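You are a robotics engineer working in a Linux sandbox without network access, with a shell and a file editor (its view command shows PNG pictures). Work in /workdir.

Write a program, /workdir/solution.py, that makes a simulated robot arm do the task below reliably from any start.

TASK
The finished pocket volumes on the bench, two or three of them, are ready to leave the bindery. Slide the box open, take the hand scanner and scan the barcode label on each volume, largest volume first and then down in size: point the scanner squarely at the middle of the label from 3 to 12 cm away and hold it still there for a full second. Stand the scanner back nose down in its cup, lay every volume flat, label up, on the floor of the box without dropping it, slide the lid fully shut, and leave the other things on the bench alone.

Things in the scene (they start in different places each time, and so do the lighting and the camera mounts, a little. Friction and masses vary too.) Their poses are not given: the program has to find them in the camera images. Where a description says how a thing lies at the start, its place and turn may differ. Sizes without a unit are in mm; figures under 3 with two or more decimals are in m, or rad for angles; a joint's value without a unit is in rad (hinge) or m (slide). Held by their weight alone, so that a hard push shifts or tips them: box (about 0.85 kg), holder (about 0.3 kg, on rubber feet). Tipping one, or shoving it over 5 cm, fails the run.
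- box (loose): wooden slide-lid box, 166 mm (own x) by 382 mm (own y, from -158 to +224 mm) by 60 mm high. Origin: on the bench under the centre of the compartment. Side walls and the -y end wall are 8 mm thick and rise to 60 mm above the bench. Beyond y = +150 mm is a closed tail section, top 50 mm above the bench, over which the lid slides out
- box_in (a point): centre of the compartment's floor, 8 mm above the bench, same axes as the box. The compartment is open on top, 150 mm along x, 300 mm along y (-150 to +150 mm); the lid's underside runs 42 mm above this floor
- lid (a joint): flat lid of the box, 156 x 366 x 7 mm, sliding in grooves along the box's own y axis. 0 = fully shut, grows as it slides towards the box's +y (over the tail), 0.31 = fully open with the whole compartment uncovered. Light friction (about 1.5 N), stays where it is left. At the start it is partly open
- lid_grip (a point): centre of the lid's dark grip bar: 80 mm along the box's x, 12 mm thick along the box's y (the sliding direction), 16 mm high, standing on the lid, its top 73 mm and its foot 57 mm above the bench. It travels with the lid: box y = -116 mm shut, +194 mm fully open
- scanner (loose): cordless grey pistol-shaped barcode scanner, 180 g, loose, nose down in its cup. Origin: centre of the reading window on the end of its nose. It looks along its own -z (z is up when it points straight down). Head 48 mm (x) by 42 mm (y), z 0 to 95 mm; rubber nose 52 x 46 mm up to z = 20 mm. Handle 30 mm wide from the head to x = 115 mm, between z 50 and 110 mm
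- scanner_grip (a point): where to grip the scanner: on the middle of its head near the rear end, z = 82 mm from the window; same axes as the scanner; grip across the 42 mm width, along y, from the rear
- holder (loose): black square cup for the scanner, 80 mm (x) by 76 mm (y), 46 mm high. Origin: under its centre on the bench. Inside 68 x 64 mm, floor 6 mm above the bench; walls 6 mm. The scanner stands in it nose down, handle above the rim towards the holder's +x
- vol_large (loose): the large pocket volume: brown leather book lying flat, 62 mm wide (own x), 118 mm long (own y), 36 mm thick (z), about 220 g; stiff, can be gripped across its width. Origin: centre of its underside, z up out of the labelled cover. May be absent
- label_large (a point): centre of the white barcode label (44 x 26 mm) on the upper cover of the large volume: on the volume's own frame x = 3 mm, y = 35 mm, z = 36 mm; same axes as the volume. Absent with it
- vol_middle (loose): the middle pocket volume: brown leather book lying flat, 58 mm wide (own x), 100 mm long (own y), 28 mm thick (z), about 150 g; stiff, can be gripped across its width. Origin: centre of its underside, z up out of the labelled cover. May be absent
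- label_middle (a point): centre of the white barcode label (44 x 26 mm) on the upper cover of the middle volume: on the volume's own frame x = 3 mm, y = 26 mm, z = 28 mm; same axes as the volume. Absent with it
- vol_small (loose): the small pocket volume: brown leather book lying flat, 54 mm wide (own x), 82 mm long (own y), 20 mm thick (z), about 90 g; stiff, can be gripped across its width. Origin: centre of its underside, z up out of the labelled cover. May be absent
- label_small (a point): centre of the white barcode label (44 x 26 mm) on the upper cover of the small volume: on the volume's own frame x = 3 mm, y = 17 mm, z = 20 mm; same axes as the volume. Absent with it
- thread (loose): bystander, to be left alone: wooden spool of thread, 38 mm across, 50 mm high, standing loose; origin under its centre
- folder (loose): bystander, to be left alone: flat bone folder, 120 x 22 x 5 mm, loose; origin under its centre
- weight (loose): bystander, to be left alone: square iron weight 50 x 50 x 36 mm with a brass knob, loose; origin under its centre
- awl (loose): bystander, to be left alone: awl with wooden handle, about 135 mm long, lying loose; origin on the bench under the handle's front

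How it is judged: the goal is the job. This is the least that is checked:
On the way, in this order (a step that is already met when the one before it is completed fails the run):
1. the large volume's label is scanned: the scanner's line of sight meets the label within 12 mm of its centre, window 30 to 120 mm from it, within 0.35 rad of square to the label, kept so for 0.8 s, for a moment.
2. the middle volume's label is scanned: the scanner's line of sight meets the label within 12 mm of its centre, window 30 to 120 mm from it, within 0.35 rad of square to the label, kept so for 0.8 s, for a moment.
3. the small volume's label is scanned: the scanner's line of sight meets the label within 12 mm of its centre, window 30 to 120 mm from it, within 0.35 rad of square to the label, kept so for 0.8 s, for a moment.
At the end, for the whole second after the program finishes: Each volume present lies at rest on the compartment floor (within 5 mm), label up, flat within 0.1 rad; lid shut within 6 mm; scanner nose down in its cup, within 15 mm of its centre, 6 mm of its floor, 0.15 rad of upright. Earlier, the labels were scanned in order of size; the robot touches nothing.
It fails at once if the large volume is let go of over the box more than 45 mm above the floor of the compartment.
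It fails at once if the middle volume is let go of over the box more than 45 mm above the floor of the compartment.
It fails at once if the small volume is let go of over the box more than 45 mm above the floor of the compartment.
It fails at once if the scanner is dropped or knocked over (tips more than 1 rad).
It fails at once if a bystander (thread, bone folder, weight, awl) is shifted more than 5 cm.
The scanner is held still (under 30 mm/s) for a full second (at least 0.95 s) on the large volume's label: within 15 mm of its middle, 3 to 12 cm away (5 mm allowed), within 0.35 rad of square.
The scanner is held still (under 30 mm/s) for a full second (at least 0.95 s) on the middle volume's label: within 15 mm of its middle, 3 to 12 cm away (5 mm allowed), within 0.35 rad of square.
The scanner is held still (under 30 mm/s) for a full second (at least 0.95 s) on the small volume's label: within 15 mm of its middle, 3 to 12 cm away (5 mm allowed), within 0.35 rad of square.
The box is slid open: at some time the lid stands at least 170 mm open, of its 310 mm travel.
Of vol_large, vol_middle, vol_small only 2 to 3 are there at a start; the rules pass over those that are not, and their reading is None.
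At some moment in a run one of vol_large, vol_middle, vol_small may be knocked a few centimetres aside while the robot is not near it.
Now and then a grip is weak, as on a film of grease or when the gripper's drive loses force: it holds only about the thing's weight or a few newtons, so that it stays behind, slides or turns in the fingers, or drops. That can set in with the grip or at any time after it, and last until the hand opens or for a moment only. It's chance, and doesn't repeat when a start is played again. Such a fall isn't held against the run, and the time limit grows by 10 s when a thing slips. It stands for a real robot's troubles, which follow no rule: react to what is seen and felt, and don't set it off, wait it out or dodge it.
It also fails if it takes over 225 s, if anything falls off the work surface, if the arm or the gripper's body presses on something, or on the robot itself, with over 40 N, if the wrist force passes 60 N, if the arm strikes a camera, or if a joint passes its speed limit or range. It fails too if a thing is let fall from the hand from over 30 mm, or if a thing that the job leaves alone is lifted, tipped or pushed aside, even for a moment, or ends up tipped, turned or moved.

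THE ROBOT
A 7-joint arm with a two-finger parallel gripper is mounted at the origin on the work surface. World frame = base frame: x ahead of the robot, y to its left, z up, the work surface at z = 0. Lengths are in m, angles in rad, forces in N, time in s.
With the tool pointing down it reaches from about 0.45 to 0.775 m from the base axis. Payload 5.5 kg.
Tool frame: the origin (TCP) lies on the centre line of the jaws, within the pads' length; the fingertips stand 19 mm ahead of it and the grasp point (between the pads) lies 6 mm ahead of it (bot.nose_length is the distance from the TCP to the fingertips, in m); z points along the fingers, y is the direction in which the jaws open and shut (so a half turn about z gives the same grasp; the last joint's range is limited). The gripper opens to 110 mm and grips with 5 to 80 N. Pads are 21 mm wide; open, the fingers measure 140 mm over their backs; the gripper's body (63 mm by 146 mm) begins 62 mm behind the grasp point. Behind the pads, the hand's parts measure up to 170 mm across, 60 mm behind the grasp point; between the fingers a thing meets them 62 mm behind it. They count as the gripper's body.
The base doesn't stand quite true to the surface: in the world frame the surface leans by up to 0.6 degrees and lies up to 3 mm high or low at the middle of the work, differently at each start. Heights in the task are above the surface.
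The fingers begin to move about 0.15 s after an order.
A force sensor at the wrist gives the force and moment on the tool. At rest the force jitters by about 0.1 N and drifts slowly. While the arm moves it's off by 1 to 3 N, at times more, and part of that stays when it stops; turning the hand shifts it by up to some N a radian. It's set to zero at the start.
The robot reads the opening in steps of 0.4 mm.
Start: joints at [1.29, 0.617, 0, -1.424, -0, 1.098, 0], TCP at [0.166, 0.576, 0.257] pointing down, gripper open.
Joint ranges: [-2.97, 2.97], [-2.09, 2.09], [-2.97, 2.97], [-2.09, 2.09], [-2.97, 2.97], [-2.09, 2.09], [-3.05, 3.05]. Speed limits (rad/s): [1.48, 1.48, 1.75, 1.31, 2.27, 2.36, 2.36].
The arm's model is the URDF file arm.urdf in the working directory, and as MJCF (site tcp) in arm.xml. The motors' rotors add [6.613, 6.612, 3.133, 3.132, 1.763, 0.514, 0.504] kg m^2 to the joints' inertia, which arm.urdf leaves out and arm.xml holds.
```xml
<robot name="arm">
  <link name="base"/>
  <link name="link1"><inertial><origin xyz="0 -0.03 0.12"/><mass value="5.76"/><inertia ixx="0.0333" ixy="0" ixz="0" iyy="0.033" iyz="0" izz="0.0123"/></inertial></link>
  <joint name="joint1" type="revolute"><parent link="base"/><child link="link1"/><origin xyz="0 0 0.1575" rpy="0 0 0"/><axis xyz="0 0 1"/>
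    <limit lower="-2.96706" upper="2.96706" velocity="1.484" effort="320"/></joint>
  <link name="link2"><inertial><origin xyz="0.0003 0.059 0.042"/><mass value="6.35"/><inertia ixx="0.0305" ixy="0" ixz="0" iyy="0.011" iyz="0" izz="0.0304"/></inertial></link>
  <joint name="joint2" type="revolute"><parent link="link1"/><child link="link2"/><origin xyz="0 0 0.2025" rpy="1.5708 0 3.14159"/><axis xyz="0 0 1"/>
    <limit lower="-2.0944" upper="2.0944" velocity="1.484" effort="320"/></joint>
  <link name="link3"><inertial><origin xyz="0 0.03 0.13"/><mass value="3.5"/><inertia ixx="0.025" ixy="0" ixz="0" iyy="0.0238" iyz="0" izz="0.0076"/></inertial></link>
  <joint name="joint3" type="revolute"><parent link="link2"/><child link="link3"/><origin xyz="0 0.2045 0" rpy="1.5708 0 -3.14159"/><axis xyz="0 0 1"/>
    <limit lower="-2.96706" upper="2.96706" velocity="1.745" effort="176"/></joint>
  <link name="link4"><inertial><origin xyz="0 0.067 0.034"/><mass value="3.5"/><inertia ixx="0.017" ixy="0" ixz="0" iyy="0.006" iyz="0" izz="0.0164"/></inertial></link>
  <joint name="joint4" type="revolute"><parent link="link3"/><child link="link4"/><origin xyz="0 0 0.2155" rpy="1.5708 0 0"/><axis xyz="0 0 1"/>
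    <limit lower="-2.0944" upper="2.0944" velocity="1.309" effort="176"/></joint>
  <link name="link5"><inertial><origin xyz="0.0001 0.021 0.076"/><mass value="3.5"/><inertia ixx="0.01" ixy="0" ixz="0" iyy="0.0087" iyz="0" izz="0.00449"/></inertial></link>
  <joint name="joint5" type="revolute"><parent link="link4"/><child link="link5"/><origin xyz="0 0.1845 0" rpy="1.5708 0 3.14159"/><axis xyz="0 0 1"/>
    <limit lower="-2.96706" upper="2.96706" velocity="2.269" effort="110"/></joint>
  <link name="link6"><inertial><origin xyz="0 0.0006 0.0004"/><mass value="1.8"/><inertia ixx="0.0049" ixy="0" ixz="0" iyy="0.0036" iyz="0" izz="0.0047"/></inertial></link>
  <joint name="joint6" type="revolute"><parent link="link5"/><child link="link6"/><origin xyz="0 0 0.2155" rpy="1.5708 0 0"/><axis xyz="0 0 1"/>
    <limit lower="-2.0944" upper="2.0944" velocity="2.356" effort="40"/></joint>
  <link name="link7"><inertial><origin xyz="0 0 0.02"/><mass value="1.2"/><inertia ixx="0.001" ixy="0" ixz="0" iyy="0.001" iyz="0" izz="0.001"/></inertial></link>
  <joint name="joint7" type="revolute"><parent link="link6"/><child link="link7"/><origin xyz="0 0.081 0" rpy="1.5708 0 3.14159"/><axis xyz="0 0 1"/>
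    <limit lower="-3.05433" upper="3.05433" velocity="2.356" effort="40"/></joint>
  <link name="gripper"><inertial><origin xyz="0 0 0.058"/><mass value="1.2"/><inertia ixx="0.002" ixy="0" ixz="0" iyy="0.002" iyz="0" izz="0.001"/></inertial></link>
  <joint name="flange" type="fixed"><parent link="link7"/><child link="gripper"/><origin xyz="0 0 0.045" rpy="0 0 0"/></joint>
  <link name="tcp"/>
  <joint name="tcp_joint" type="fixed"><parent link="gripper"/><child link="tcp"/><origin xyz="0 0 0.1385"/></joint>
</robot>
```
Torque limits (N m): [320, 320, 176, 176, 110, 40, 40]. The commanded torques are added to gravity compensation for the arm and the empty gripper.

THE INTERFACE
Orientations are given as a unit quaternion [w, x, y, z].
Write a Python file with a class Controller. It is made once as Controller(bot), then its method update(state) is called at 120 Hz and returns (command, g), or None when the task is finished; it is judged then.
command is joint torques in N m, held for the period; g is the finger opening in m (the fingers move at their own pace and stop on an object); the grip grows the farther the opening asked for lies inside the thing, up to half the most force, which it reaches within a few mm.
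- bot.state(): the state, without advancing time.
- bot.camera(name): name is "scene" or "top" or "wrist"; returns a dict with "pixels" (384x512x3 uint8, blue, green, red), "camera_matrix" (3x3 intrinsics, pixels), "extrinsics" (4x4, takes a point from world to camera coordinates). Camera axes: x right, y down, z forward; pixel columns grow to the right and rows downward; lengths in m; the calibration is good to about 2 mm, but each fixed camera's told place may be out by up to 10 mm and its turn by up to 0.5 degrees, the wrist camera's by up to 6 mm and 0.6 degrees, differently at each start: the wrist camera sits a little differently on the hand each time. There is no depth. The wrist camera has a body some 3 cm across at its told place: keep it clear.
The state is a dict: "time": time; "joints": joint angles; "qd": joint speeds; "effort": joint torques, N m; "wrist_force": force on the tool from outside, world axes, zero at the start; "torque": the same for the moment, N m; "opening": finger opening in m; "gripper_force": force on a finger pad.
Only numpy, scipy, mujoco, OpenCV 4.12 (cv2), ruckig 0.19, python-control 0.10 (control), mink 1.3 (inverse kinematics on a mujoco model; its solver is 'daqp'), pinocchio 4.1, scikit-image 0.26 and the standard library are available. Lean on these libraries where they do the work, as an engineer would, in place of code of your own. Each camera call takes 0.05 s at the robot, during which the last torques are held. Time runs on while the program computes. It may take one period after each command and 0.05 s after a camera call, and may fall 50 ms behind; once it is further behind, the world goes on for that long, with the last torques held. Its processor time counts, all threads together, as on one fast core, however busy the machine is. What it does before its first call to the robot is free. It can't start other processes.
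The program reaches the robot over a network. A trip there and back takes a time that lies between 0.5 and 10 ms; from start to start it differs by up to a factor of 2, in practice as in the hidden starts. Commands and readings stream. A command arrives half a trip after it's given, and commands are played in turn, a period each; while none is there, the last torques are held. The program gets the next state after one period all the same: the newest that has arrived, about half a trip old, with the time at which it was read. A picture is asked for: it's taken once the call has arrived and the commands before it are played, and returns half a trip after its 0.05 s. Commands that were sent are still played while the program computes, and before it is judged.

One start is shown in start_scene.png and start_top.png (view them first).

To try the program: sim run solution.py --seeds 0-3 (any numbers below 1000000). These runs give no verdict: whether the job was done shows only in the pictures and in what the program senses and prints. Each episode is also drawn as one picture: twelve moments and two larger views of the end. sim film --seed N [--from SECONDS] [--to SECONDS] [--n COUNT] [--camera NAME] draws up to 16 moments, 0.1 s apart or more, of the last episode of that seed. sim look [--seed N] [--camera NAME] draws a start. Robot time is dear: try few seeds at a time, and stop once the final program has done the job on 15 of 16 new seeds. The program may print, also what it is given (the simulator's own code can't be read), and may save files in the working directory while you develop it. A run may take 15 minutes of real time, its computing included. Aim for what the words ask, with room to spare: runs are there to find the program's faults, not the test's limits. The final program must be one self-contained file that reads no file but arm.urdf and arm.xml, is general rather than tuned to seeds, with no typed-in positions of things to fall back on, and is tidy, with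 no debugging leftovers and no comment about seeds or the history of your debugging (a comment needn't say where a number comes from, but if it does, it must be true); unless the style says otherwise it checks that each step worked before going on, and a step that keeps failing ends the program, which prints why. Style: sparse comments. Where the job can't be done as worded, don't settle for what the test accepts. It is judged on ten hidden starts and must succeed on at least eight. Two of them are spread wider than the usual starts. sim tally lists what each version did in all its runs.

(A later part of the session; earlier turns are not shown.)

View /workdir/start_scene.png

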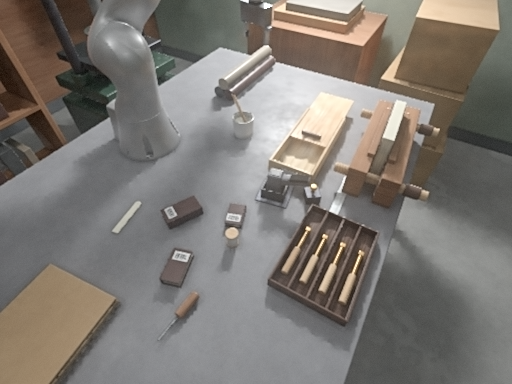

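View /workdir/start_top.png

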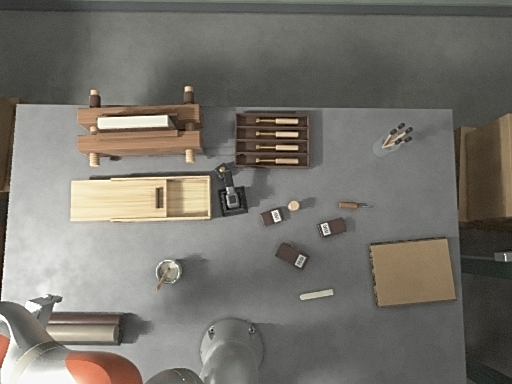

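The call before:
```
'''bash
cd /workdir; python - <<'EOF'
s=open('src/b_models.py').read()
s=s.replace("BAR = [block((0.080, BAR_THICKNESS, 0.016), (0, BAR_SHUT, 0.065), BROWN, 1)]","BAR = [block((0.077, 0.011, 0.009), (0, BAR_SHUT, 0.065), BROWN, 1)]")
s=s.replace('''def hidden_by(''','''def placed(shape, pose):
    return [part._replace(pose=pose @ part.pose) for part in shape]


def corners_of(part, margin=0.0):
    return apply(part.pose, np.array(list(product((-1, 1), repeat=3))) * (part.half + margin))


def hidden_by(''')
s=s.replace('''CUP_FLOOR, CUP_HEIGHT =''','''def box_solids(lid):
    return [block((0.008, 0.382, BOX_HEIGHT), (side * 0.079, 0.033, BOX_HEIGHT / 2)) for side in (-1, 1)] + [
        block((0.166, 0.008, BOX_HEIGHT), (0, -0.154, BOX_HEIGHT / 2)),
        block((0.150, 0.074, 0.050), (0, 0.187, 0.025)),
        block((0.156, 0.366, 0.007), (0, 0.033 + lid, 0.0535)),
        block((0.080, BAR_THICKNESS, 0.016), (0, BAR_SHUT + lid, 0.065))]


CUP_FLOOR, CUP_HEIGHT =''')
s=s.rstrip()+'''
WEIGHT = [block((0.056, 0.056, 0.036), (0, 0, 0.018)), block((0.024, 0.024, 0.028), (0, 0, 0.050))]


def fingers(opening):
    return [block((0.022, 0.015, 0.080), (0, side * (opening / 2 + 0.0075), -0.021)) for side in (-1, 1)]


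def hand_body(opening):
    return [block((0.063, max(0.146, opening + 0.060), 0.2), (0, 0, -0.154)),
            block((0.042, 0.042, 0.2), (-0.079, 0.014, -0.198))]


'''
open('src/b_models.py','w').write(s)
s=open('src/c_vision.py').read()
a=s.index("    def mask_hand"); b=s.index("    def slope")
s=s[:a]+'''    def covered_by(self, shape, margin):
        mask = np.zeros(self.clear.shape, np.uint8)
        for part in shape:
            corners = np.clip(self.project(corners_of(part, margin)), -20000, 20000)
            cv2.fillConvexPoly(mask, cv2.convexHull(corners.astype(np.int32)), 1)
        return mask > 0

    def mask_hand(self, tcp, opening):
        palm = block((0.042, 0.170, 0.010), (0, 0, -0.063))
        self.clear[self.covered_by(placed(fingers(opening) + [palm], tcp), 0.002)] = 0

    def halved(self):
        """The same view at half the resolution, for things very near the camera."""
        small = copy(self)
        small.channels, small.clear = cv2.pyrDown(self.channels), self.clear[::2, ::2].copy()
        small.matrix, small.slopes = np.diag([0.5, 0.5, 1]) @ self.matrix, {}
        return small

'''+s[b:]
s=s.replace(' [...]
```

```text
seed 1: ran (204.52 s, 9.51 s of it while the program computed)
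  peaks (forces smoothed over 0.04 s; joint_speed as a share of its limit): {'wrist_N': 23.92, 'joint_speed': 0.7}
  printed:
    id 215907_7475
    18.8 Retrying finding the volumes: two views of the small volume disagree.
    48.0 Retrying finding the volumes: a label seen from above was not found from close by.
    90.0 Retrying opening the box: the box's outline was not found.
    130.0 Retrying packing the large volume: two views of the large volume disagree.
    132.6 Retrying packing the large volume: two views of the large volume disagree.
    173.7 Retrying packing the small volume: it does not lie flat on the floor of the box.
    182.1 Retrying shutting the box: the box's outline was not found.
    189.4 Retrying shutting the box: the fingers met something on the way down.
    195.6 Retrying shutting the box: the box's outline was not found.
    202.8 Stopped: shutting the box failed 4 times, lastly because the fingers met something on the way down.
    203.2 lid 0.3061 scanner [-0.0002  0.0001  0.0052  0.      0.     -0.0043] maxerr 0.0024
seed 1 drawn, picture: /workdir/pics/film_6_1.png
1 run
0.2 snap 0 top
3.9 snap 1 wrist
3.9    search (2, array([ 0.5431, -0.3452,  0.0203,  0.295 ,  0.0637,  1.5704]), 0.4) cpu 0.03
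3.9    search (2, array([ 0.543 , -0.3453,  0.0194,  0.089 ,  0.2744,  1.5633]), 0.47) cpu 0.02
3.9    search (2, array([ 0.5431, -0.3454,  0.0221,  0.1338,  0.0115,  1.5753]), 0.5) cpu 0.02
3.9    search (2, array([ 0.5432, -0.3452,  0.0219,  0.1142,  0.2375,  1.5763]), 0.51) cpu 0.02
3.9    search (2, array([ 0.5431, -0.3455,  0.0229,  0.1416, -0.0531,  1.5838]), 0.69) cpu 0.02
3.9    search (2, array([ 0.5434, -0.345 ,  0.0248,  0.0183,  0.1877,  1.5987]), 0.71) cpu 0.02
3.9    identify ('small volume', array([ 0.5599, -0.3478,  0.0013,  0.0005,  0.0005,  1.5858]), 0.69) cpu 0.22
4.2    identify ('large volume', array([ 0.3614, -0.2446,  0.0041, -0.0014,  0.0023, -2.2681]), 0.91) cpu 0.08
4.5    identify ('middle volume', array([ 0.5624, -0.1284,  0.001 , -0.0012, -0.0006, -1.1346]), 0.94) cpu 0.08
6.1 snap 2 wrist
6.1    search (2, array([ 0.3864, -0.269 ,  0.0391, -0.0515, -0.0033, -2.2655]), 0.9) cpu 0.03
6.1    search (2, array([ 0.3865, -0.2688,  0.039 , -0.0907, -0.0207, -2.2618]), 0.89) cpu 0.02
6.1    search (2, array([ 0.3875, -0.2697,  0.0452, -0.0156,  0.3027, -2.2583]), 0.7) cpu 0.02
6.1    search (2, array([ 0.3884, -0.2688,  0.0476, -0.3201,  0.0202, -2.2497]), 0.81) cpu 0.02
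6.1    search (2, array([ 0.3876, -0.2696,  0.0464,  0.132 ,  0.322 , -2.2615]), 0.61) cpu 0.02
6.1    search (2, array([ 0.389 , -0.2693,  0.0521, -0.5674,  0.1154, -2.2223]), 0.62) cpu 0.02
6.1    identify ('large volume', array([ 0.3612, -0.2442,  0.0035, -0.0028,  0.0049, -2.2661]), 0.86) cpu 0.23
8.7 snap 3 wrist
8.7    search (2, array([ 0.3801, -0.2743,  0.0381,  0.003 ,  0.0105, -2.2698]), 0.87) cpu 0.04
8.7    search (2, array([ 0.379 , -0.2771,  0.0399, -0.0137,  0.6191, -2.2134]), 0.56) cpu 0.02
8.7    identify ('large volume', array([ 0.3553, -0.2492,  0.0024, -0.0003,  0.0044, -2.2699]), 0.86) cpu 0.12
9.0    search (2, array([ 0.5394, -0.3496,  0.0153,  0.0707, -0.1342,  1.6411]), 0.42) cpu 0.02
9.0    search (2, array([ 0.5392, -0.35  ,  0.0151, -0.612 , -0.5418,  1.5107]), 0.37) cpu 0.01
9.0    identify ('large volume', array([ 0.5887, -0.3524,  0.0142, -0.5869, -0.5877,  1.5044]), 0.43) cpu 0.08
11.4 snap 4 wrist
11.4    search (2, array([ 0.3875, -0.269 ,  0.0413, -0.0417, -0.009 , -2.2606]), 0.73) cpu 0.04
11.4    search (2, array([ 0.3849, -0.2672,  0.0322, -0.1587,  0.2728, -2.2528]), 0.74) cpu 0.02
11.4    identify ('large volume', array([ 0.3625, -0.2445,  0.006 , -0.0013,  0.0014, -2.265 ]), 0.73) cpu 0.11
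13.9 snap 5 wrist
13.9    search (2, array([ 0.3929, -0.2735,  0.0366, -0.0379, -0.0066, -2.2647]), 0.76) cpu 0.04
13.9    search (2, array([ 0.3933, -0.2732,  0.0351, -0.7128,  0.2868, -2.2043]), 0.44) cpu 0.02
13.9    identify ('large volume', array([ 0.3679, -0.2488,  0.0013, -0.0035,  0.0018, -2.2653]), 0.76) cpu 0.12
14.2    search (2, array([ 0.5511, -0.3512,  0.0134, -0.1717,  0.1556,  1.5753]), 0.6) cpu 0.02
14.2    search (2, array([ 0.5508, -0.3502,  0.015 , -0.5973,  0.1316,  1.5421]), 0.48) cpu 0.02
14.2    identify ('large volume', array([ 0.5867, -0.3614, -0.0226, -0.1653,  0.1554,  1.5775]), 0.55) cpu 0.10
14.4    calibrate (array([ 0.0046, -0.0036, -0.0003,  0.0015,  0.0017,  0.0022]), array([ 0.3617, -0.2505,  0.0022, -0.0074,  0.0061, -2.2679]), 1.0) cpu 0.03
16.5 snap 6 wrist
16.5    search (2, array([ 0.5449, -0.3514,  0.0269, -0.1929,  0.5772,  1.5807]), 0.56) cpu 0.02
16.5    search (2, array([ 0.5447, -0.3512,  0.0258,  0.3135,  0.0887,  1.5716]), 0.44) cpu 0.02
16.5    search (2, array([ 0.5439, -0.3516,  0.0212, -0.0152,  0.4238,  1.5794]), 0.58) cpu 0.02
16.5    search (2, array([ 0.5447, -0.3511,  0.0272,  0.0396, -0.0781,  1.5712]), 0.37) cpu 0.02
16.5    search (2, array([ 0.5447, -0.3502,  0.0267, -0.012 ,  0.3466,  1.5833]), 0.74) cpu 0.02
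16.5    search (2, array([ 0.5438, -0.3517,  0.0216,  0.0811,  0.0753,  1.5829]), 0.81) cpu 0.02
16.5    identify ('small volume', array([ 0.5606, -0.3544,  0.0006,  0.0005, -0.0002,  1.5911]), 0.76) cpu 0.25
17.2    identify ('large volume', array([ 0.3615, -0.2509,  0.002 , -0.0027, -0.0004, -2.2643]), 0.91) cpu 0.10
17.5    identify ('middle volume', array([ 0.563 , -0.136 ,  0.0011, -0.0013,  0.0003, -1.1382]), 0.96) cpu 0.08
18.7 snap 7 wrist
18.8 Retrying finding the volumes: two views of the small volume disagree.
22.0 snap 8 top
25.6 snap 9 wrist
25.6    search (2, array([ 0.5438, -0.352 ,  0.0204,  0.2364, -0.0116,  1.572 ]), 0.39) cpu 0.03
25.6    search (2, array([ 0.5438, -0.3523,  0.022 ,  0.3244, -0.0999,  1.5867]), 0.42) cpu 0.02
25.6    search (2, array([ 0.5438, -0.352 ,  0.0221,  0.076 ,  0.1611,  1.5742]), 0.52) cpu 0.02
25.6    search (2, array([ 0.5437, -0.352 ,  0.0202,  0.11  ,  0.1295,  1.5764]), 0.53) cpu 0.02
25.6    search (2, array([ 0.5436, -0.352 ,  0.0224,  0.0579,  0.031 ,  1.5876]), 0.75) cpu 0.02
25.6    search (2, array([ 0.5439, -0.3522,  0.0259,  0.087 ,  0.1194,  1.5903]), 0.75) cpu 0.02
25.6    identify ('small volume', array([ 0.5605, -0.3544, -0.0001,  0.0011,  0.0001,  1.582 ]), 0.7) cpu 0.27
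28.1 snap 10 wrist
28.1    search (2, array([ 0.5434, -0.3533,  0.0237,  0.0821,  0.0765,  1.6127]), 0.73) cpu 0.03
28.1    search (2, array([ 0.5439, -0.3604,  0.0332,  0.7424, -0.6942,  1.4425]), 0.48) cpu 0.02
28.1    identify ('small volume', array([ 0.5603, -0.353 , -0.0024,  0.0016,  0.0005,  1.5833]), 0.69) cpu 0.11
30.7 snap 11 wrist
30.8    search (2, array([ 0.5435, -0.3516,  0.0203,  0.0624,  0.0057,  1.5891]), 0.6) cpu 0.04
30.8    search (2, array([ 0.5463, -0.3534,  0.0271,  0.471 , -0.0968,  1.517 ]), 0.56) cpu 0.02
30.8    identify ('small volume', array([ 0.5601, -0.354 , -0.0008,  0.0013,  0.0004,  1.5911]), 0.59) cpu 0.11
31.0    search (2, array([ 0.3873, -0.2748,  0.0423, -0.2343,  0.8036, -2.2367]), 0.56) cpu 0.02
31.0    identify ('small volume', array([ 0.3793, -0.2582,  0.0501, -0.2533,  0.8401, -2.2219]), 0.69) cpu 0.06
31.1    search (2, array([ 0.5861, -0.1264,  0.0386, -0.1744, -0.3075, -1.157 ]), 0.82) cpu 0.02
31.1    identify ('small volume', array([ 0.572 , -0.1351,  0.0168, -0.1727, -0.305 , -1.1562]), 0.82) cpu 0.05
33.1 snap 12 wrist
33.1    search (2, array([ 0.5438, -0.3514,  0.023 , -0.0095,  0.1808,  1.5915]), 0.75) cpu 0.03
33.1    search (2, array([ 0.544 , -0.352 ,  0.024 ,  0.1688,  0.0231,  1.5772]), 0.81) cpu 0.02
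33.1    identify ('small volume', array([ 0.5605, -0.3546,  0.0016,  0.0002,  0.0003,  1.585 ]), 0.77) cpu 0.10
36.1 snap 13 wrist
36.1    search (2, array([ 0.3869, -0.2751,  0.0354, -0.0828,  0.0174, -2.264 ]), 0.81) cpu 0.03
36.1    search (2, array([ 0.3866, -0.2759,  0.0389, -0.0404, -0.0103, -2.2664]), 0.82) cpu 0.02
36.1    search (2, array([ 0.3872, -0.2756,  0.0426, -0.2051,  0.0286, -2.2635]), 0.73) cpu 0.02
36.1    search (2, array([ 0.3868, -0.2763,  0.0413,  0.0906,  0.3838, -2.2349]), 0.7) cpu 0.02
36.1    search (2, array([ 0.3874, -0.2765,  0.0483, -0.4385,  0.2343, -2.252 ]), 0.56) cpu 0.02
36.1    search (2, array([ 0.3869, -0.2763,  0.043 ,  0.21  ,  0.4222, -2.2334]), 0.58) cpu 0.02
36.1    identify ('large volume', array([ 0.3615, -0.2511,  0.0023, -0.001 ,  0.0016, -2.2662]), 0.74) cpu 0.22
36.4    identify ('middle volume', array([ 0.5273, -0.0853,  0.0013, -0.0004, -0.0004, -1.316 ]), 0.97) cpu 0.08
38.9 snap 14 wrist
38.9    search (2, array([ 0.3868, -0.2744,  0.0361, -0.0188,  0.0081, -2.2691]), 0.81) cpu 0.04
38.9    search (2, array([ 0.3859, -0.2772,  0.0381,  0.4958,  0.9049, -2.1294]), 0.51) cpu 0.02
38.9    identify ('large volume', array([ 0.3616, -0.2498,  0.0009, -0.0034,  0.0041, -2.2681]), 0.81) cpu 0.12
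41.4 snap 15 wrist
41.5    search (2, array([ 0.3858, -0.2741,  0.0333, -0.2264,  0.0155, -2.2595]), 0.66) cpu 0.05
41.5    search (2, array([ 0.3872, -0.2759,  0.0393, -0.0275, -0.0079, -2.2667]), 0.76) cpu 0.02
41.5    identify ('large volume', array([ 0.3625, -0.2514,  0.0043, -0.0006, -0.0005, -2.2688]), 0.77) cpu 0.13
41.7    search (2, array([ 0.555 , -0.0716,  0.0154,  0.1924,  0.1139, -1.3189]), 0.71) cpu 0.02
41.7    search (2, array([ 0.5549, -0.0746,  0.0179,  1.1287,  0.5456, -1.1445]), 0.55) cpu 0.02
41.7    identify ('large volume', array([ 0.5215, -0.0666, -0.0274,  0.1544,  0.1012, -1.3274]), 0.69) cpu 0.10
44.1 snap 16 wrist
44.1    search (2, array([ 0.3868, -0.2753,  0.0385, -0.0505, -0.0096, -2.2655]), 0.82) cpu 0.04
44.1    search (2, array([ 0.3868, -0.2754,  0.0384, -0.0336,  0.0006, -2.2673]), 0.82) cpu 0.02
44.1    identify ('large volume', array([ 0.3617, -0.2506,  0.003 , -0.0023,  0.0035, -2.2668]), 0.82) cpu 0.12
44.4    search (2, array([ 0.5459, -0.3533,  0.0143, -0.237 ,  0.0744,  1.5577]), 0.75) cpu 0.01
44.4    search (2, array([ 0.5432, -0.3513,  0.0214, -0.7981, -0.0438,  1.46  ]), 0.55) cpu 0.02
44.4    identify ('large volume', array([ 0.585 , -0.3633, -0.0194, -0.2245,  0.0743,  1.5636]), 0.75) cpu 0.10
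44.6    calibrate (array([ 0.0048, -0.0034,  0.0001,  0.0023,  0.0014,  0.0018]), array([ 0.3616, -0.2506,  0.0018, -0.0079,  0.0035, -2.2653]), 1.0) cpu 0.03
46.7 snap 17 wrist
46.7    search (2, array([ 0.5437, -0.3518,  0.0201,  0.2817,  0.1257,  1.5672]), 0.36) cpu 0.03
46.7    search (2, array([ 0.5433, -0.3519,  0.0178,  0.2564,  0.1574,  1.5656]), 0.36) cpu 0.02
46.7    search (2, array([ 0.5431, -0.352 ,  0.0177,  0.1797,  0.1389,  1.5641]), 0.56) cpu 0.02
46.7    search (2, array([ 0.5434, -0.3519,  0.0193,  0.1989,  0.1197,  1.5756]), 0.54) cpu 0.02
46.7    search (2, array([ 0.544 , -0.3517,  0.0237,  0.136 ,  0.1232,  1.5832]), 0.72) cpu 0.02
46.7    search (2, array([ 0.5441, -0.3517,  0.0237,  0.1561,  0.1257,  1.5814]), 0.72) cpu 0.02
46.7    identify ('small volume', array([ 0.5605, -0.3545,  0.001 ,  0.0001,  0.0001,  1.5817]), 0.68) cpu 0.26
47.5    search (2, array([ 0.3818, -0.2741,  0.0302, -0.0544, -0.0465, -2.2564]), 0.85) cpu 0.02
47.5    search (2, array([ 0.382 , -0.2741,  0.0312, -0.0753,  0.0772, -2.2457]), 0.55) cpu 0.02
47.5    search (2, array([ 0.3814, -0.273 ,  0.0322, -0.2311,  0.5044, -2.2489]), 0.54) cpu 0.02
47.5    identify ('large volume', array([ 0.362 , -0.2511,  0.0024, -0.0018,  0.0011, -2.2661]), 0.85) cpu 0.19
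47.8    identify ('middle volume', array([ 0.5275, -0.087 ,  0.003 ,  0.0006,  0.0007, -1.3178]), 0.95) cpu 0.08
48.0 Retrying finding the volumes: a label seen from above was not found from close by.
51.0 snap 18 top
54.7 snap 19 wrist
54.7    search (2, array([ 0.5439, -0.3518,  0.0214,  0.2883,  0.1189,  1.5727]), 0.38) cpu 0.03
54.7    search (2, array([ 0.5427, -0.3531,  0.015 , -0.1069,  0.5089,  1.5869]), 0.45) cpu 0.02
54.7    search (2, array([ 0.5436, -0.3519,  0.0195,  0.0125,  0.4017,  1.5775]), 0.52) cpu 0.02
54.7    search (2, array([ 0.5436, -0.352 ,  0.0205, -0.1029,  0.3899,  1.5831]), 0.5) cpu 0.02
54.7    search (2, array([ 0.5439, -0.3517,  0.0228,  0.1058,  0.1022,  1.5792]), 0.79) cpu 0.02
54.7    search (2, array([ 0.5438, -0.3514,  0.0222, -0.0112,  0.1987,  1.5837]), 0.8) cpu 0.02
54.7    identify ('small volume', array([ 0.5604, -0.3545,  0.0004,  0.0012, -0.0002,  1.5831]), 0.78) cpu 0.24
55.0    identify ('large volume', array([ 0.3612, -0.2509,  0.0012, -0.0015,  0.0009, -2.2722]), 0.88) cpu 0.08
57.2 snap 20 wrist
57.2    search (2, array([ 0.5441, -0.3527,  0.0253,  0.1652,  0.0926,  1.5907]), 0.87) cpu 0.03
57.2    search (2, array([ 0.5436, -0.3522,  0.0219,  0.0956,  0.0294,  1.5863]), 0.86) cpu 0.02
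57.2    identify ('small volume', array([ 0.5603, -0.3542, -0.0013,  0.0018,  0.0002,  1.5886]), 0.85) cpu 0.11
59.4 snap 21 wrist
59.4    search (2, array([ 0.544 , -0.3518,  0.0219,  0.0815, -0.0026,  1.5858]), 0.6) cpu 0.04
59.4    search (2, array([ 0.5448, -0.3528,  0.0236,  0.5046, -0.0284,  1.5061]), 0.56) cpu 0.02
59.4    identify ('small volume', array([ 0.5599, -0.3538, -0.0017,  0.0013, -0.0001,  1.5909]), 0.61) cpu 0.11
59.6    search (2, array([ 0.3848, -0.2735,  0.0382, -0.2037,  0.7816, -2.2336]), 0.54) cpu 0.02
59.6    identify ('small volume', array([ 0.3686, -0.2565,  0.0061,  0.0006,  0.0019, -2.3104]), 0.48) cpu 0.08
59.7    search (2, array([ 0.5552, -0.0862,  0.0474, -0.1605, -0.2307, -1.3239]), 0.74) cpu 0.02
59.7    identify ('small volume', array([ 0.5385, -0.091 ,  0.0233, -0.2132, -0.2607, -1.3083]), 0.74) cpu 0.07
62.5 snap 22 wrist
62.5    search (2, array([ 0.5434, -0.3518,  0.0202,  0.0168,  0.0346,  1.5874]), 0.81) cpu 0.04
62.5    search (2, array([ 0.5492, -0.3486,  0.0285,  0.0951,  0.5556,  1.5725]), 0.53) cpu 0.02
62.5    identify ('small volume', array([ 0.5601, -0.3546, -0.0005,  0.0002,  0.0015,  1.59  ]), 0.8) cpu 0.12
62.7    calibrate (array([ 0.0048, -0.0037,  0.    ,  0.0016,  0.0016,  0.0014]), array([ 0.5606, -0.3546,  0.0006,  0.0053,  0.003 ,  1.5861]), 1.0) cpu 0.02
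64.9 snap 23 wrist
64.9    search (2, array([ 0.5437, -0.352 ,  0.0199,  0.0245,  0.0817,  1.5817]), 0.37) cpu 0.03
64.9    search (2, array([ 0.5435, -0.3522,  0.0175, -0.1828,  0.4901,  1.5569]), 0.49) cpu 0.02
64.9    search (2, array([ 0.5434, -0.3527,  0.0153,  0.074 ,  0.2814,  1.5672]), 0.64) cpu 0.02
64.9    search (2, array([ 0.5438, -0.3513,  0.0201, -0.041 ,  0.3712,  1.571 ]), 0.56) cpu 0.02
64.9    search (2, array([ 0.5438, -0.3516,  0.0215,  0.0354,  0.0608,  1.5801]), 0.84) cpu 0.02
64.9    search (2, array([ 0.544 , -0.3482,  0.0259, -0.1828,  0.317 ,  1.5711]), 0.77) cpu 0.02
64.9    identify ('small volume', array([ 0.5606, -0.3547, -0.0001,  0.0004,  0.0011,  1.5864]), 0.82) cpu 0.24
65.3    identify ('large volume', array([ 0.3613, -0.251 ,  0.0016, -0.0043,  0.0023, -2.2668]), 0.93) cpu 0.09
65.6    identify ('middle volume', array([ 0.5272, -0.0862,  0.0022, -0.0004, -0.0005, -1.3142]), 0.91) cpu 0.08
67.1 snap 24 wrist
69.3 snap 25 wrist
69.3    search (2, array([ 0.3872, -0.2752,  0.0381, -0.1599, -0.032 , -2.2676]), 0.74) cpu 0.04
69.3    search (2, array([ 0.3872, -0.2752,  0.0384, -0.0908,  0.0078, -2.2729]), 0.69) cpu 0.02
69.3    search (2, array([ 0.3874, -0.2745,  0.0424, -0.0785,  0.1246, -2.2636]), 0.55) cpu 0.02
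69.3    search (2, array([ 0.3873, -0.2749,  0.0374, -0.3932, -0.3983, -2.2161]), 0.63) cpu 0.02
69.3    search (2, array([ 0.388 , -0.273 ,  0.0492, -0.005 ,  0.2669, -2.2406]), 0.49) cpu 0.02
69.3    search (2, array([ 0.3881, -0.2734,  0.0436, -0.5226, -0.445 , -2.1918]), 0.56) cpu 0.02
69.3    identify ('large volume', array([ 0.3585, -0.2529,  0.0029, -0.1575, -0.0218, -2.2683]), 0.76) cpu 0.26
70.8 snap 26 wrist
72.4 snap 27 wrist
72.4    search (2, array([ 0.5532, -0.0819,  0.0228,  0.05  ,  0.0315, -1.3038]), 0.55) cpu 0.04
72.4    search (2, array([ 0.5534, -0.0817,  0.0251, -0.363 , -0.3357, -1.2751]), 0.54) cpu 0.02
72.4    search (2, array([ 0.5533, -0.0822,  0.023 , -0.1229, -0.0903, -1.3119]), 0.82) cpu 0.02
72.4    search (2, array([ 0.5533, -0.0809,  0.0271, -0.3447, -0.1904, -1.2965]), 0.75) cpu 0.02
72.4    search (2, array([ 0.5536, -0.081 ,  0.0306, -0.1357,  0.084 , -1.3199]), 0.75) cpu 0.02
72.4    search (2, array([ 0.5532, -0.0782,  0.0352, -0.4711, -0.1588, -1.311 ]), 0.77) cpu 0.02
72.4    identify ('small volume', array([ 0.5362, -0.0834,  0.0081, -0.0008, -0.    , -1.2958]), 0.75) cpu 0.27
72.8    identify ('large volume', array([ 0.361 , -0.253 ,  0.0002, -0.0019,  0.0008, -2.2579]), 0.99) cpu 0.08
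74.8 snap 28 wrist
76.1 snap 29 wrist
76.1    search (2, array([0.5622, 0.2906, 0.0018, 0.    , 0.    , 0.11  ]), 1.0) cpu 0.09
76.2    search (1, array([0.5542, 0.3629, 0.0018, 0.    , 0.    , 0.11  ]), 0.75) cpu 0.02
86.1 snap 30 wrist
87.6 snap 31 wrist
87.6    search (2, array([ 0.5568,  0.2946, -0.0111,  0.    ,  0.    ,  0.1049]), 0.98) cpu 0.09
87.8    search (1, array([ 0.5256,  0.5913, -0.0111,  0.    ,  0.    ,  0.1049]), 0.5) cpu 0.02
89.7 snap 32 top
90.0 Retrying opening the box: the box's outline was not found.
92.0 snap 33 wrist
93.3 snap 34 wrist
93.4    search (2, array([ 0.5634,  0.2902, -0.002 ,  0.    ,  0.    ,  0.1086]), 0.99) cpu 0.09
93.5    search (1, array([ 0.5304,  0.593 , -0.002 ,  0.    ,  0.    ,  0.1086]), 0.69) cpu 0.02
95.3 snap 35 wrist
96.4 snap 36 wrist
96.4    search (3, array([ 0.5355, -0.0071,  0.0004,  0.    ,  0.    ,  0.0395]), 0.82) cpu 0.07
96.5    search (5, array([ 0.5335, -0.0052,  0.0055,  0.0036,  0.0027,  0.0173]), 0.82) cpu 0.07
100.1    plan_carry [0.1604 0.06  ] cpu 0.04
102.9 snap 37 wrist
102.9    fit_in_hand (array([-0.0005, -0.0003, -0.0001,  0.0052, -0.0072, -0.0073]), 0.97) cpu 0.02
103.0    identify ('large volume', array([ 0.3612, -0.2511,  0.0016, -0.0032,  0.0024, -2.2754]), 0.89) cpu 0.05
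103.1    plan_carry [0.1605 0.    ] cpu 0.04
105.7    plan_carry [0.1605 0.    ] cpu 0.04
106.8 snap 38 wrist
106.8    fit_in_hand (array([-0.0006, -0.0003, -0.0001,  0.0071, -0.0061, -0.0071]), 0.97) cpu 0.02
106.9    identify ('large volume', array([ 0.3612, -0.2511,  0.0016, -0.0031,  0.0026, -2.2739]), 0.89) cpu 0.06
107.0    plan_carry [0.1604 0.1   ] cpu 0.05
109.7 snap 39 wrist
109.7    fit_in_hand (array([-0.0005, -0.0004,  0.    ,  0.0052, -0.0067, -0.0077]), 0.97) cpu 0.02
109.8    search (2, array([ 0.5437, -0.3519,  0.0212,  0.0374,  0.0351,  1.5925]), 0.81) cpu 0.03
109.8    search (2, array([ 0.5439, -0.3532,  0.0212,  0.6896, -0.0172,  1.5036]), 0.6) cpu 0.02
109.8    search (2, array([ 0.5432, -0.3519,  0.0193,  0.094 ,  0.0976,  1.562 ]), 0.44) cpu 0.02
109.8    search (2, array([ 0.5447, -0.3537,  0.0242,  0.8488, -0.1748,  1.4517]), 0.42) cpu 0.02
109.8    identify ('small volume', array([ 0.5599, -0.3542, -0.0003,  0.0027,  0.0008,  1.5824]), 0.85) cpu 0.17
110.0    plan_carry [0.1605 0.1   ] cpu 0.05
114.3    plan_carry [0.1605 0.1   ] cpu 0.04
117.3 snap 40 wrist
117.3    fit_in_hand (array([-0.0006, -0.0002,  0.0001,  0.0041, -0.0075, -0.008 ]), 0.97) cpu 0.02
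117.4    search (2, array([ 0.5424, -0.3511,  0.0171,  0.1007, -0.0822,  1.5779]), 0.86) cpu 0.03
117.4    search (2, array([ 0.543 , -0.3524,  0.0184,  0.6747, -0.0056,  1.4957]), 0.65) cpu 0.02
117.4    search (2, array([ 0.5418, -0.3507,  0.0155,  0.1547,  0.0937,  1.5618]), 0.42) cpu 0.02
117.4    search (2, array([ 0.5429, -0.3518,  0.0177,  0.8787,  0.0741,  1.4784]), 0.37) cpu 0.02
117.4    identify ('small volume', array([ 0.5599, -0.3542, -0.0004,  0.0027,  0.0009,  1.5825]), 0.82) cpu 0.19
117.7    plan_carry [0.1604 0.    ] cpu 0.05
119.9 snap 41 wrist
119.9    fit_in_hand (array([-0.0003, -0.0003,  0.0006,  0.0044, -0.008 , -0.0045]), 0.87) cpu 0.02
122.3 release [ 0.5355 -0.0071  0.0052  0.      0.      0.0395] [-1.8351 -0.1676  5.9404]
125.4 snap 42 wrist
126.5 snap 43 wrist
126.5    search (3, array([ 0.5356, -0.0071,  0.0004,  0.    ,  0.    ,  0.0418]), 0.75) cpu 0.07
126.7    search (5, array([ 0.5354, -0.007 ,  0.0056,  0.0029,  0.0039,  0.0375]), 0.83) cpu 0.06
126.9    plan_grip ('large volume', 0.01, array([ 0.    ,  0.    ,  0.027 , -2.2214,  2.2214,  0.    ]), 0.078) cpu 0.03
128.2 snap 44 wrist
128.3    search (2, array([ 0.3873, -0.2755,  0.0437,  0.2098,  0.1085, -2.2684]), 0.6) cpu 0.03
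128.3    search (2, array([ 0.3887, -0.2752,  0.0481, -0.5442,  0.1823, -2.2505]), 0.52) cpu 0.02
128.3    search (2, array([ 0.3868, -0.2757,  0.0377, -0.0583,  0.0133, -2.2658]), 0.78) cpu 0.02
128.3    search (2, array([ 0.3871, -0.2752,  0.0365, -0.2261, -0.0466, -2.2588]), 0.78) cpu 0.02
128.3    identify ('large volume', array([ 0.3571, -0.2545,  0.0023, -0.223 , -0.0501, -2.2591]), 0.81) cpu 0.17
128.6    search (2, array([ 0.5518, -0.076 ,  0.028 , -0.0984, -0.0547, -1.3306]), 0.79) cpu 0.02
128.6    search (2, array([ 0.5535, -0.0792,  0.027 ,  0.0655,  0.1255, -1.3026]), 0.55) cpu 0.02
128.6    identify ('small volume', array([ 0.5358, -0.0765,  0.005 , -0.0745, -0.0471, -1.3134]), 0.79) cpu 0.13
129.9 snap 45 wrist
130.0 Retrying packing the large volume: two views of the large volume disagree.
131.1 snap 46 wrist
131.1    search (2, array([ 0.3875, -0.2756,  0.0445,  0.1961,  0.1284, -2.2723]), 0.59) cpu 0.02
131.1    search (2, array([ 0.3886, -0.2752,  0.0484, -0.565 ,  0.1213, -2.2598]), 0.53) cpu 0.02
131.1    search (2, array([ 0.387 , -0.2755,  0.0382, -0.1232, -0.0284, -2.262 ]), 0.82) cpu 0.02
131.1    search (2, array([ 0.3871, -0.2752,  0.0378, -0.2141, -0.0887, -2.2594]), 0.8) cpu 0.02
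131.1    identify ('large volume', array([ 0.3589, -0.2536,  0.0029, -0.1414, -0.0405, -2.2609]), 0.82) cpu 0.15
131.3    search (2, array([ 0.5515, -0.0798,  0.0306, -0.0848, -0.0263, -1.3691]), 0.65) cpu 0.02
131.3    search (2, array([ 0.5526, -0.0803,  0.0295,  0.0665,  0.1253, -1.3045]), 0.55) cpu 0.02
131.3    identify ('small volume', array([ 0.5355, -0.0776,  0.0062, -0.0813, -0.0728, -1.3312]), 0.77) cpu 0.14
132.6 snap 47 wrist
132.6 Retrying packing the large volume: two views of the large volume disagree.
134.4 snap 48 wrist
134.4    search (2, array([ 0.3873, -0.275 ,  0.0395, -0.0602,  0.0813, -2.2751]), 0.44) cpu 0.03
134.4    search (2, array([ 0.3878, -0.2739,  0.0411, -0.4636, -0.5534, -2.1655]), 0.46) cpu 0.02
134.4    search (2, array([ 0.3871, -0.2755,  0.0372, -0.1419, -0.0174, -2.2662]), 0.78) cpu 0.02
134.4    search (2, array([ 0.3873, -0.2753,  0.0359, -0.3838, -0.1784, -2.246 ]), 0.71) cpu 0.02
134.4    identify ('large volume', array([ 0.359 , -0.2529,  0.0024, -0.1348, -0.0274, -2.2658]), 0.79) cpu 0.18
135.8 snap 49 wrist
136.1    plan_grip ('large volume', 0.3, array([ 0.    ,  0.    ,  0.027 , -2.2214,  2.2214,  0.    ]), 0.078) cpu 0.03
140.3    plan_place (0.01, array([ 0.    ,  0.0577,  0.008 ,  0.    ,  0.    , -1.5708])) cpu 0.01
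140.4    plan_carry [ 0.1539 -0.1   ] cpu 0.05
144.5 snap 50 wrist
144.5    search (2, array([ 0.5523,  0.3461,  0.139 , -0.1513,  2.8052,  0.0284]), 0.46) cpu 0.04
144.5    search (2, array([ 0.5568,  0.346 ,  0.1524,  0.1788, -3.1263, -0.0061]), 0.86) cpu 0.03
144.5    search (2, array([ 0.5568,  0.3461,  0.1523,  0.1759, -3.1266,  0.0024]), 0.86) cpu 0.03
144.5    search (2, array([ 0.5568,  0.3462,  0.1522,  0.1666, -3.1271,  0.0015]), 0.86) cpu 0.02
144.5    search (2, array([ 0.5568,  0.3462,  0.1522,  0.169 , -3.1269,  0.0006]), 0.86) cpu 0.02
144.5    fit_in_hand (array([ 0.0005, -0.0014,  0.0014, -0.003 ,  0.0104, -0.0056]), 0.85) cpu 0.17
147.5 release [ 0.5572  0.3475  0.0103 -0.      0.     -1.4622] [-1.5586 -0.1487  3.8386]
150.8 snap 51 wrist
150.8    search (2, array([ 0.5908,  0.3506,  0.053 , -0.047 ,  0.1634, -1.4511]), 0.7) cpu 0.03
150.8    search (2, array([ 0.5923,  0.35  ,  0.0452, -0.0008, -0.6915, -1.3986]), 0.55) cpu 0.02
150.8    search (2, array([ 0.593 ,  0.3491,  0.0432, -0.0073, -0.0273, -1.472 ]), 0.85) cpu 0.02
150.8    search (2, array([ 0.5926,  0.3494,  0.0446, -0.1537, -0.2554, -1.4595]), 0.93) cpu 0.02
150.8    identify ('large volume', array([ 0.5581,  0.348 ,  0.0063, -0.0039, -0.0058, -1.4693]), 0.82) cpu 0.19
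152.5 snap 52 wrist
152.6    plan_grip ('small volume', 0.01, array([ 0.    ,  0.    ,  0.027 , -2.2214,  2.2214,  0.    ]), 0.07) cpu 0.04
154.8 snap 53 wrist
154.8    search (2, array([ 0.5438, -0.3517,  0.0215,  0.0589,  0.0622,  1.5797]), 0.89) cpu 0.03
154.8    search (2, array([ 0.5442, -0.3497,  0.024 , -0.1253,  0.3313,  1.5846]), 0.74) cpu 0.02
154.8    search (2, array([ 0.5441, -0.3515,  0.0225,  0.2591,  0.1138,  1.5741]), 0.4) cpu 0.02
154.8    search (2, array([ 0.5436, -0.3522,  0.019 , -0.1343,  0.5616,  1.5747]), 0.51) cpu 0.02
154.8    identify ('small volume', array([ 0.5606, -0.3546,  0.0004,  0.0004,  0.0008,  1.5903]), 0.85) cpu 0.17
156.3 snap 54 wrist
156.6    plan_grip ('small volume', 0.0, array([ 0.    ,  0.    ,  0.027 , -2.2214,  2.2214,  0.    ]), 0.07) cpu 0.04
162.1    plan_place (0.23, array([ 0.    , -0.0617,  0.008 ,  0.    ,  0.    , -1.5708])) cpu 0.01
162.2    plan_carry [0.1552 0.    ] cpu 0.05
165.8 snap 55 wrist
165.8    fit_in_hand (array([ 0.0008, -0.0002,  0.0006,  0.0001,  0.0059, -0.0014]), 0.99) cpu 0.01
168.8 release [ 0.5701  0.2289  0.0081 -0.      0.     -1.4622] [-1.4782 -0.1277  4.9375]
172.0 snap 56 wrist
172.0    search (2, array([ 0.5874,  0.2276,  0.0257, -0.0738, -0.0673, -1.4739]), 0.91) cpu 0.04
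172.0    search (2, array([ 0.5871,  0.2277,  0.027 , -0.1533, -0.2692, -1.4601]), 0.98) cpu 0.02
172.0    search (2, array([ 0.5878,  0.2267,  0.0212,  0.1506, -0.175 , -1.4634]), 0.45) cpu 0.02
172.0    search (2, array([ 0.5878,  0.2265,  0.0227, -0.2259, -0.5931, -1.4282]), 0.49) cpu 0.02
172.0    identify ('small volume', array([ 0.5711,  0.2236,  0.006 , -0.1672, -0.2391, -1.4607]), 0.97) cpu 0.21
173.6 snap 57 wrist
173.7 Retrying packing the small volume: it does not lie flat on the floor of the box.
175.6 snap 58 wrist
175.6    identify ('small volume', array([ 0.5692,  0.2283,  0.005 , -0.0022,  0.0011, -1.4616]), 0.98) cpu 0.05
175.8    search (2, array([ 0.5931,  0.3477,  0.0499, -0.0358,  0.1017, -1.4502]), 0.77) cpu 0.03
175.8    search (2, array([ 0.5937,  0.3445,  0.0502,  0.1561,  0.5666, -1.3934]), 0.78) cpu 0.02
175.8    search (2, array([ 0.5922,  0.35  ,  0.0392, -0.027 ,  0.0474, -1.4658]), 0.86) cpu 0.02
175.8    search (2, array([ 0.5922,  0.3503,  0.0385, -0.0329,  0.0553, -1.46  ]), 0.89) cpu 0.02
175.8    identify ('large volume', array([ 0.557 ,  0.349 ,  0.0068, -0.0025,  0.0068, -1.4774]), 0.82) cpu 0.19
177.2 snap 59 wrist
178.4 snap 60 wrist
179.8 snap 61 wrist
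179.8    search (2, array([ 0.5647,  0.2888, -0.0113,  0.    ,  0.    ,  0.1102]), 1.0) cpu 0.10
180.0    search (1, array([ 0.531 ,  0.5927, -0.0113,  0.    ,  0.    ,  0.1102]), 0.54) cpu 0.02
181.7 snap 62 top
182.1 Retrying shutting the box: the box's outline was not found.
184.1 snap 63 wrist
185.4 snap 64 wrist
185.4    search (2, array([ 0.5649,  0.2891, -0.011 ,  0.    ,  0.    ,  0.1097]), 1.0) cpu 0.09
185.7    search (1, array([ 0.5314,  0.5927, -0.011 ,  0.    ,  0.    ,  0.1097]), 0.56) cpu 0.02
189.4 Retrying shutting the box: the fingers met something on the way down.
191.7 snap 65 wrist
193.2 snap 66 wrist
193.2    search (2, array([ 0.5567,  0.2846, -0.0135,  0.    ,  0.    ,  0.1102]), 0.81) cpu 0.09
193.3    search (1, array([ 0.5228,  0.5912, -0.0135,  0.    ,  0.    ,  0.1102]), 0.54) cpu 0.02
195.2 snap 67 top
195.6 Retrying shutting the box: the box's outline was not found.
197.6 snap 68 wrist
199.0 snap 69 wrist
199.0    search (2, array([ 0.5648,  0.289 , -0.0112,  0.    ,  0.    ,  0.1094]), 1.0) cpu 0.09
199.1    search (1, array([ 0.5314,  0.5933, -0.0112,  0.    ,  0.    ,  0.1094]), 0.57) cpu 0.02
202.8 Stopped: shutting the box failed 4 times, lastly because the fingers met something on the way down.
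203.2 lid 0.3061 scanner [-0.0002  0.0001  0.0052  0.      0.     -0.0043] maxerr 0.0024
203.2 small volume [-0.0015 -0.0601  0.0185 -0.     -0.     -1.5712]
203.2 large volume [-0.0014  0.0587  0.0189 -0.     -0.     -1.5837]
```

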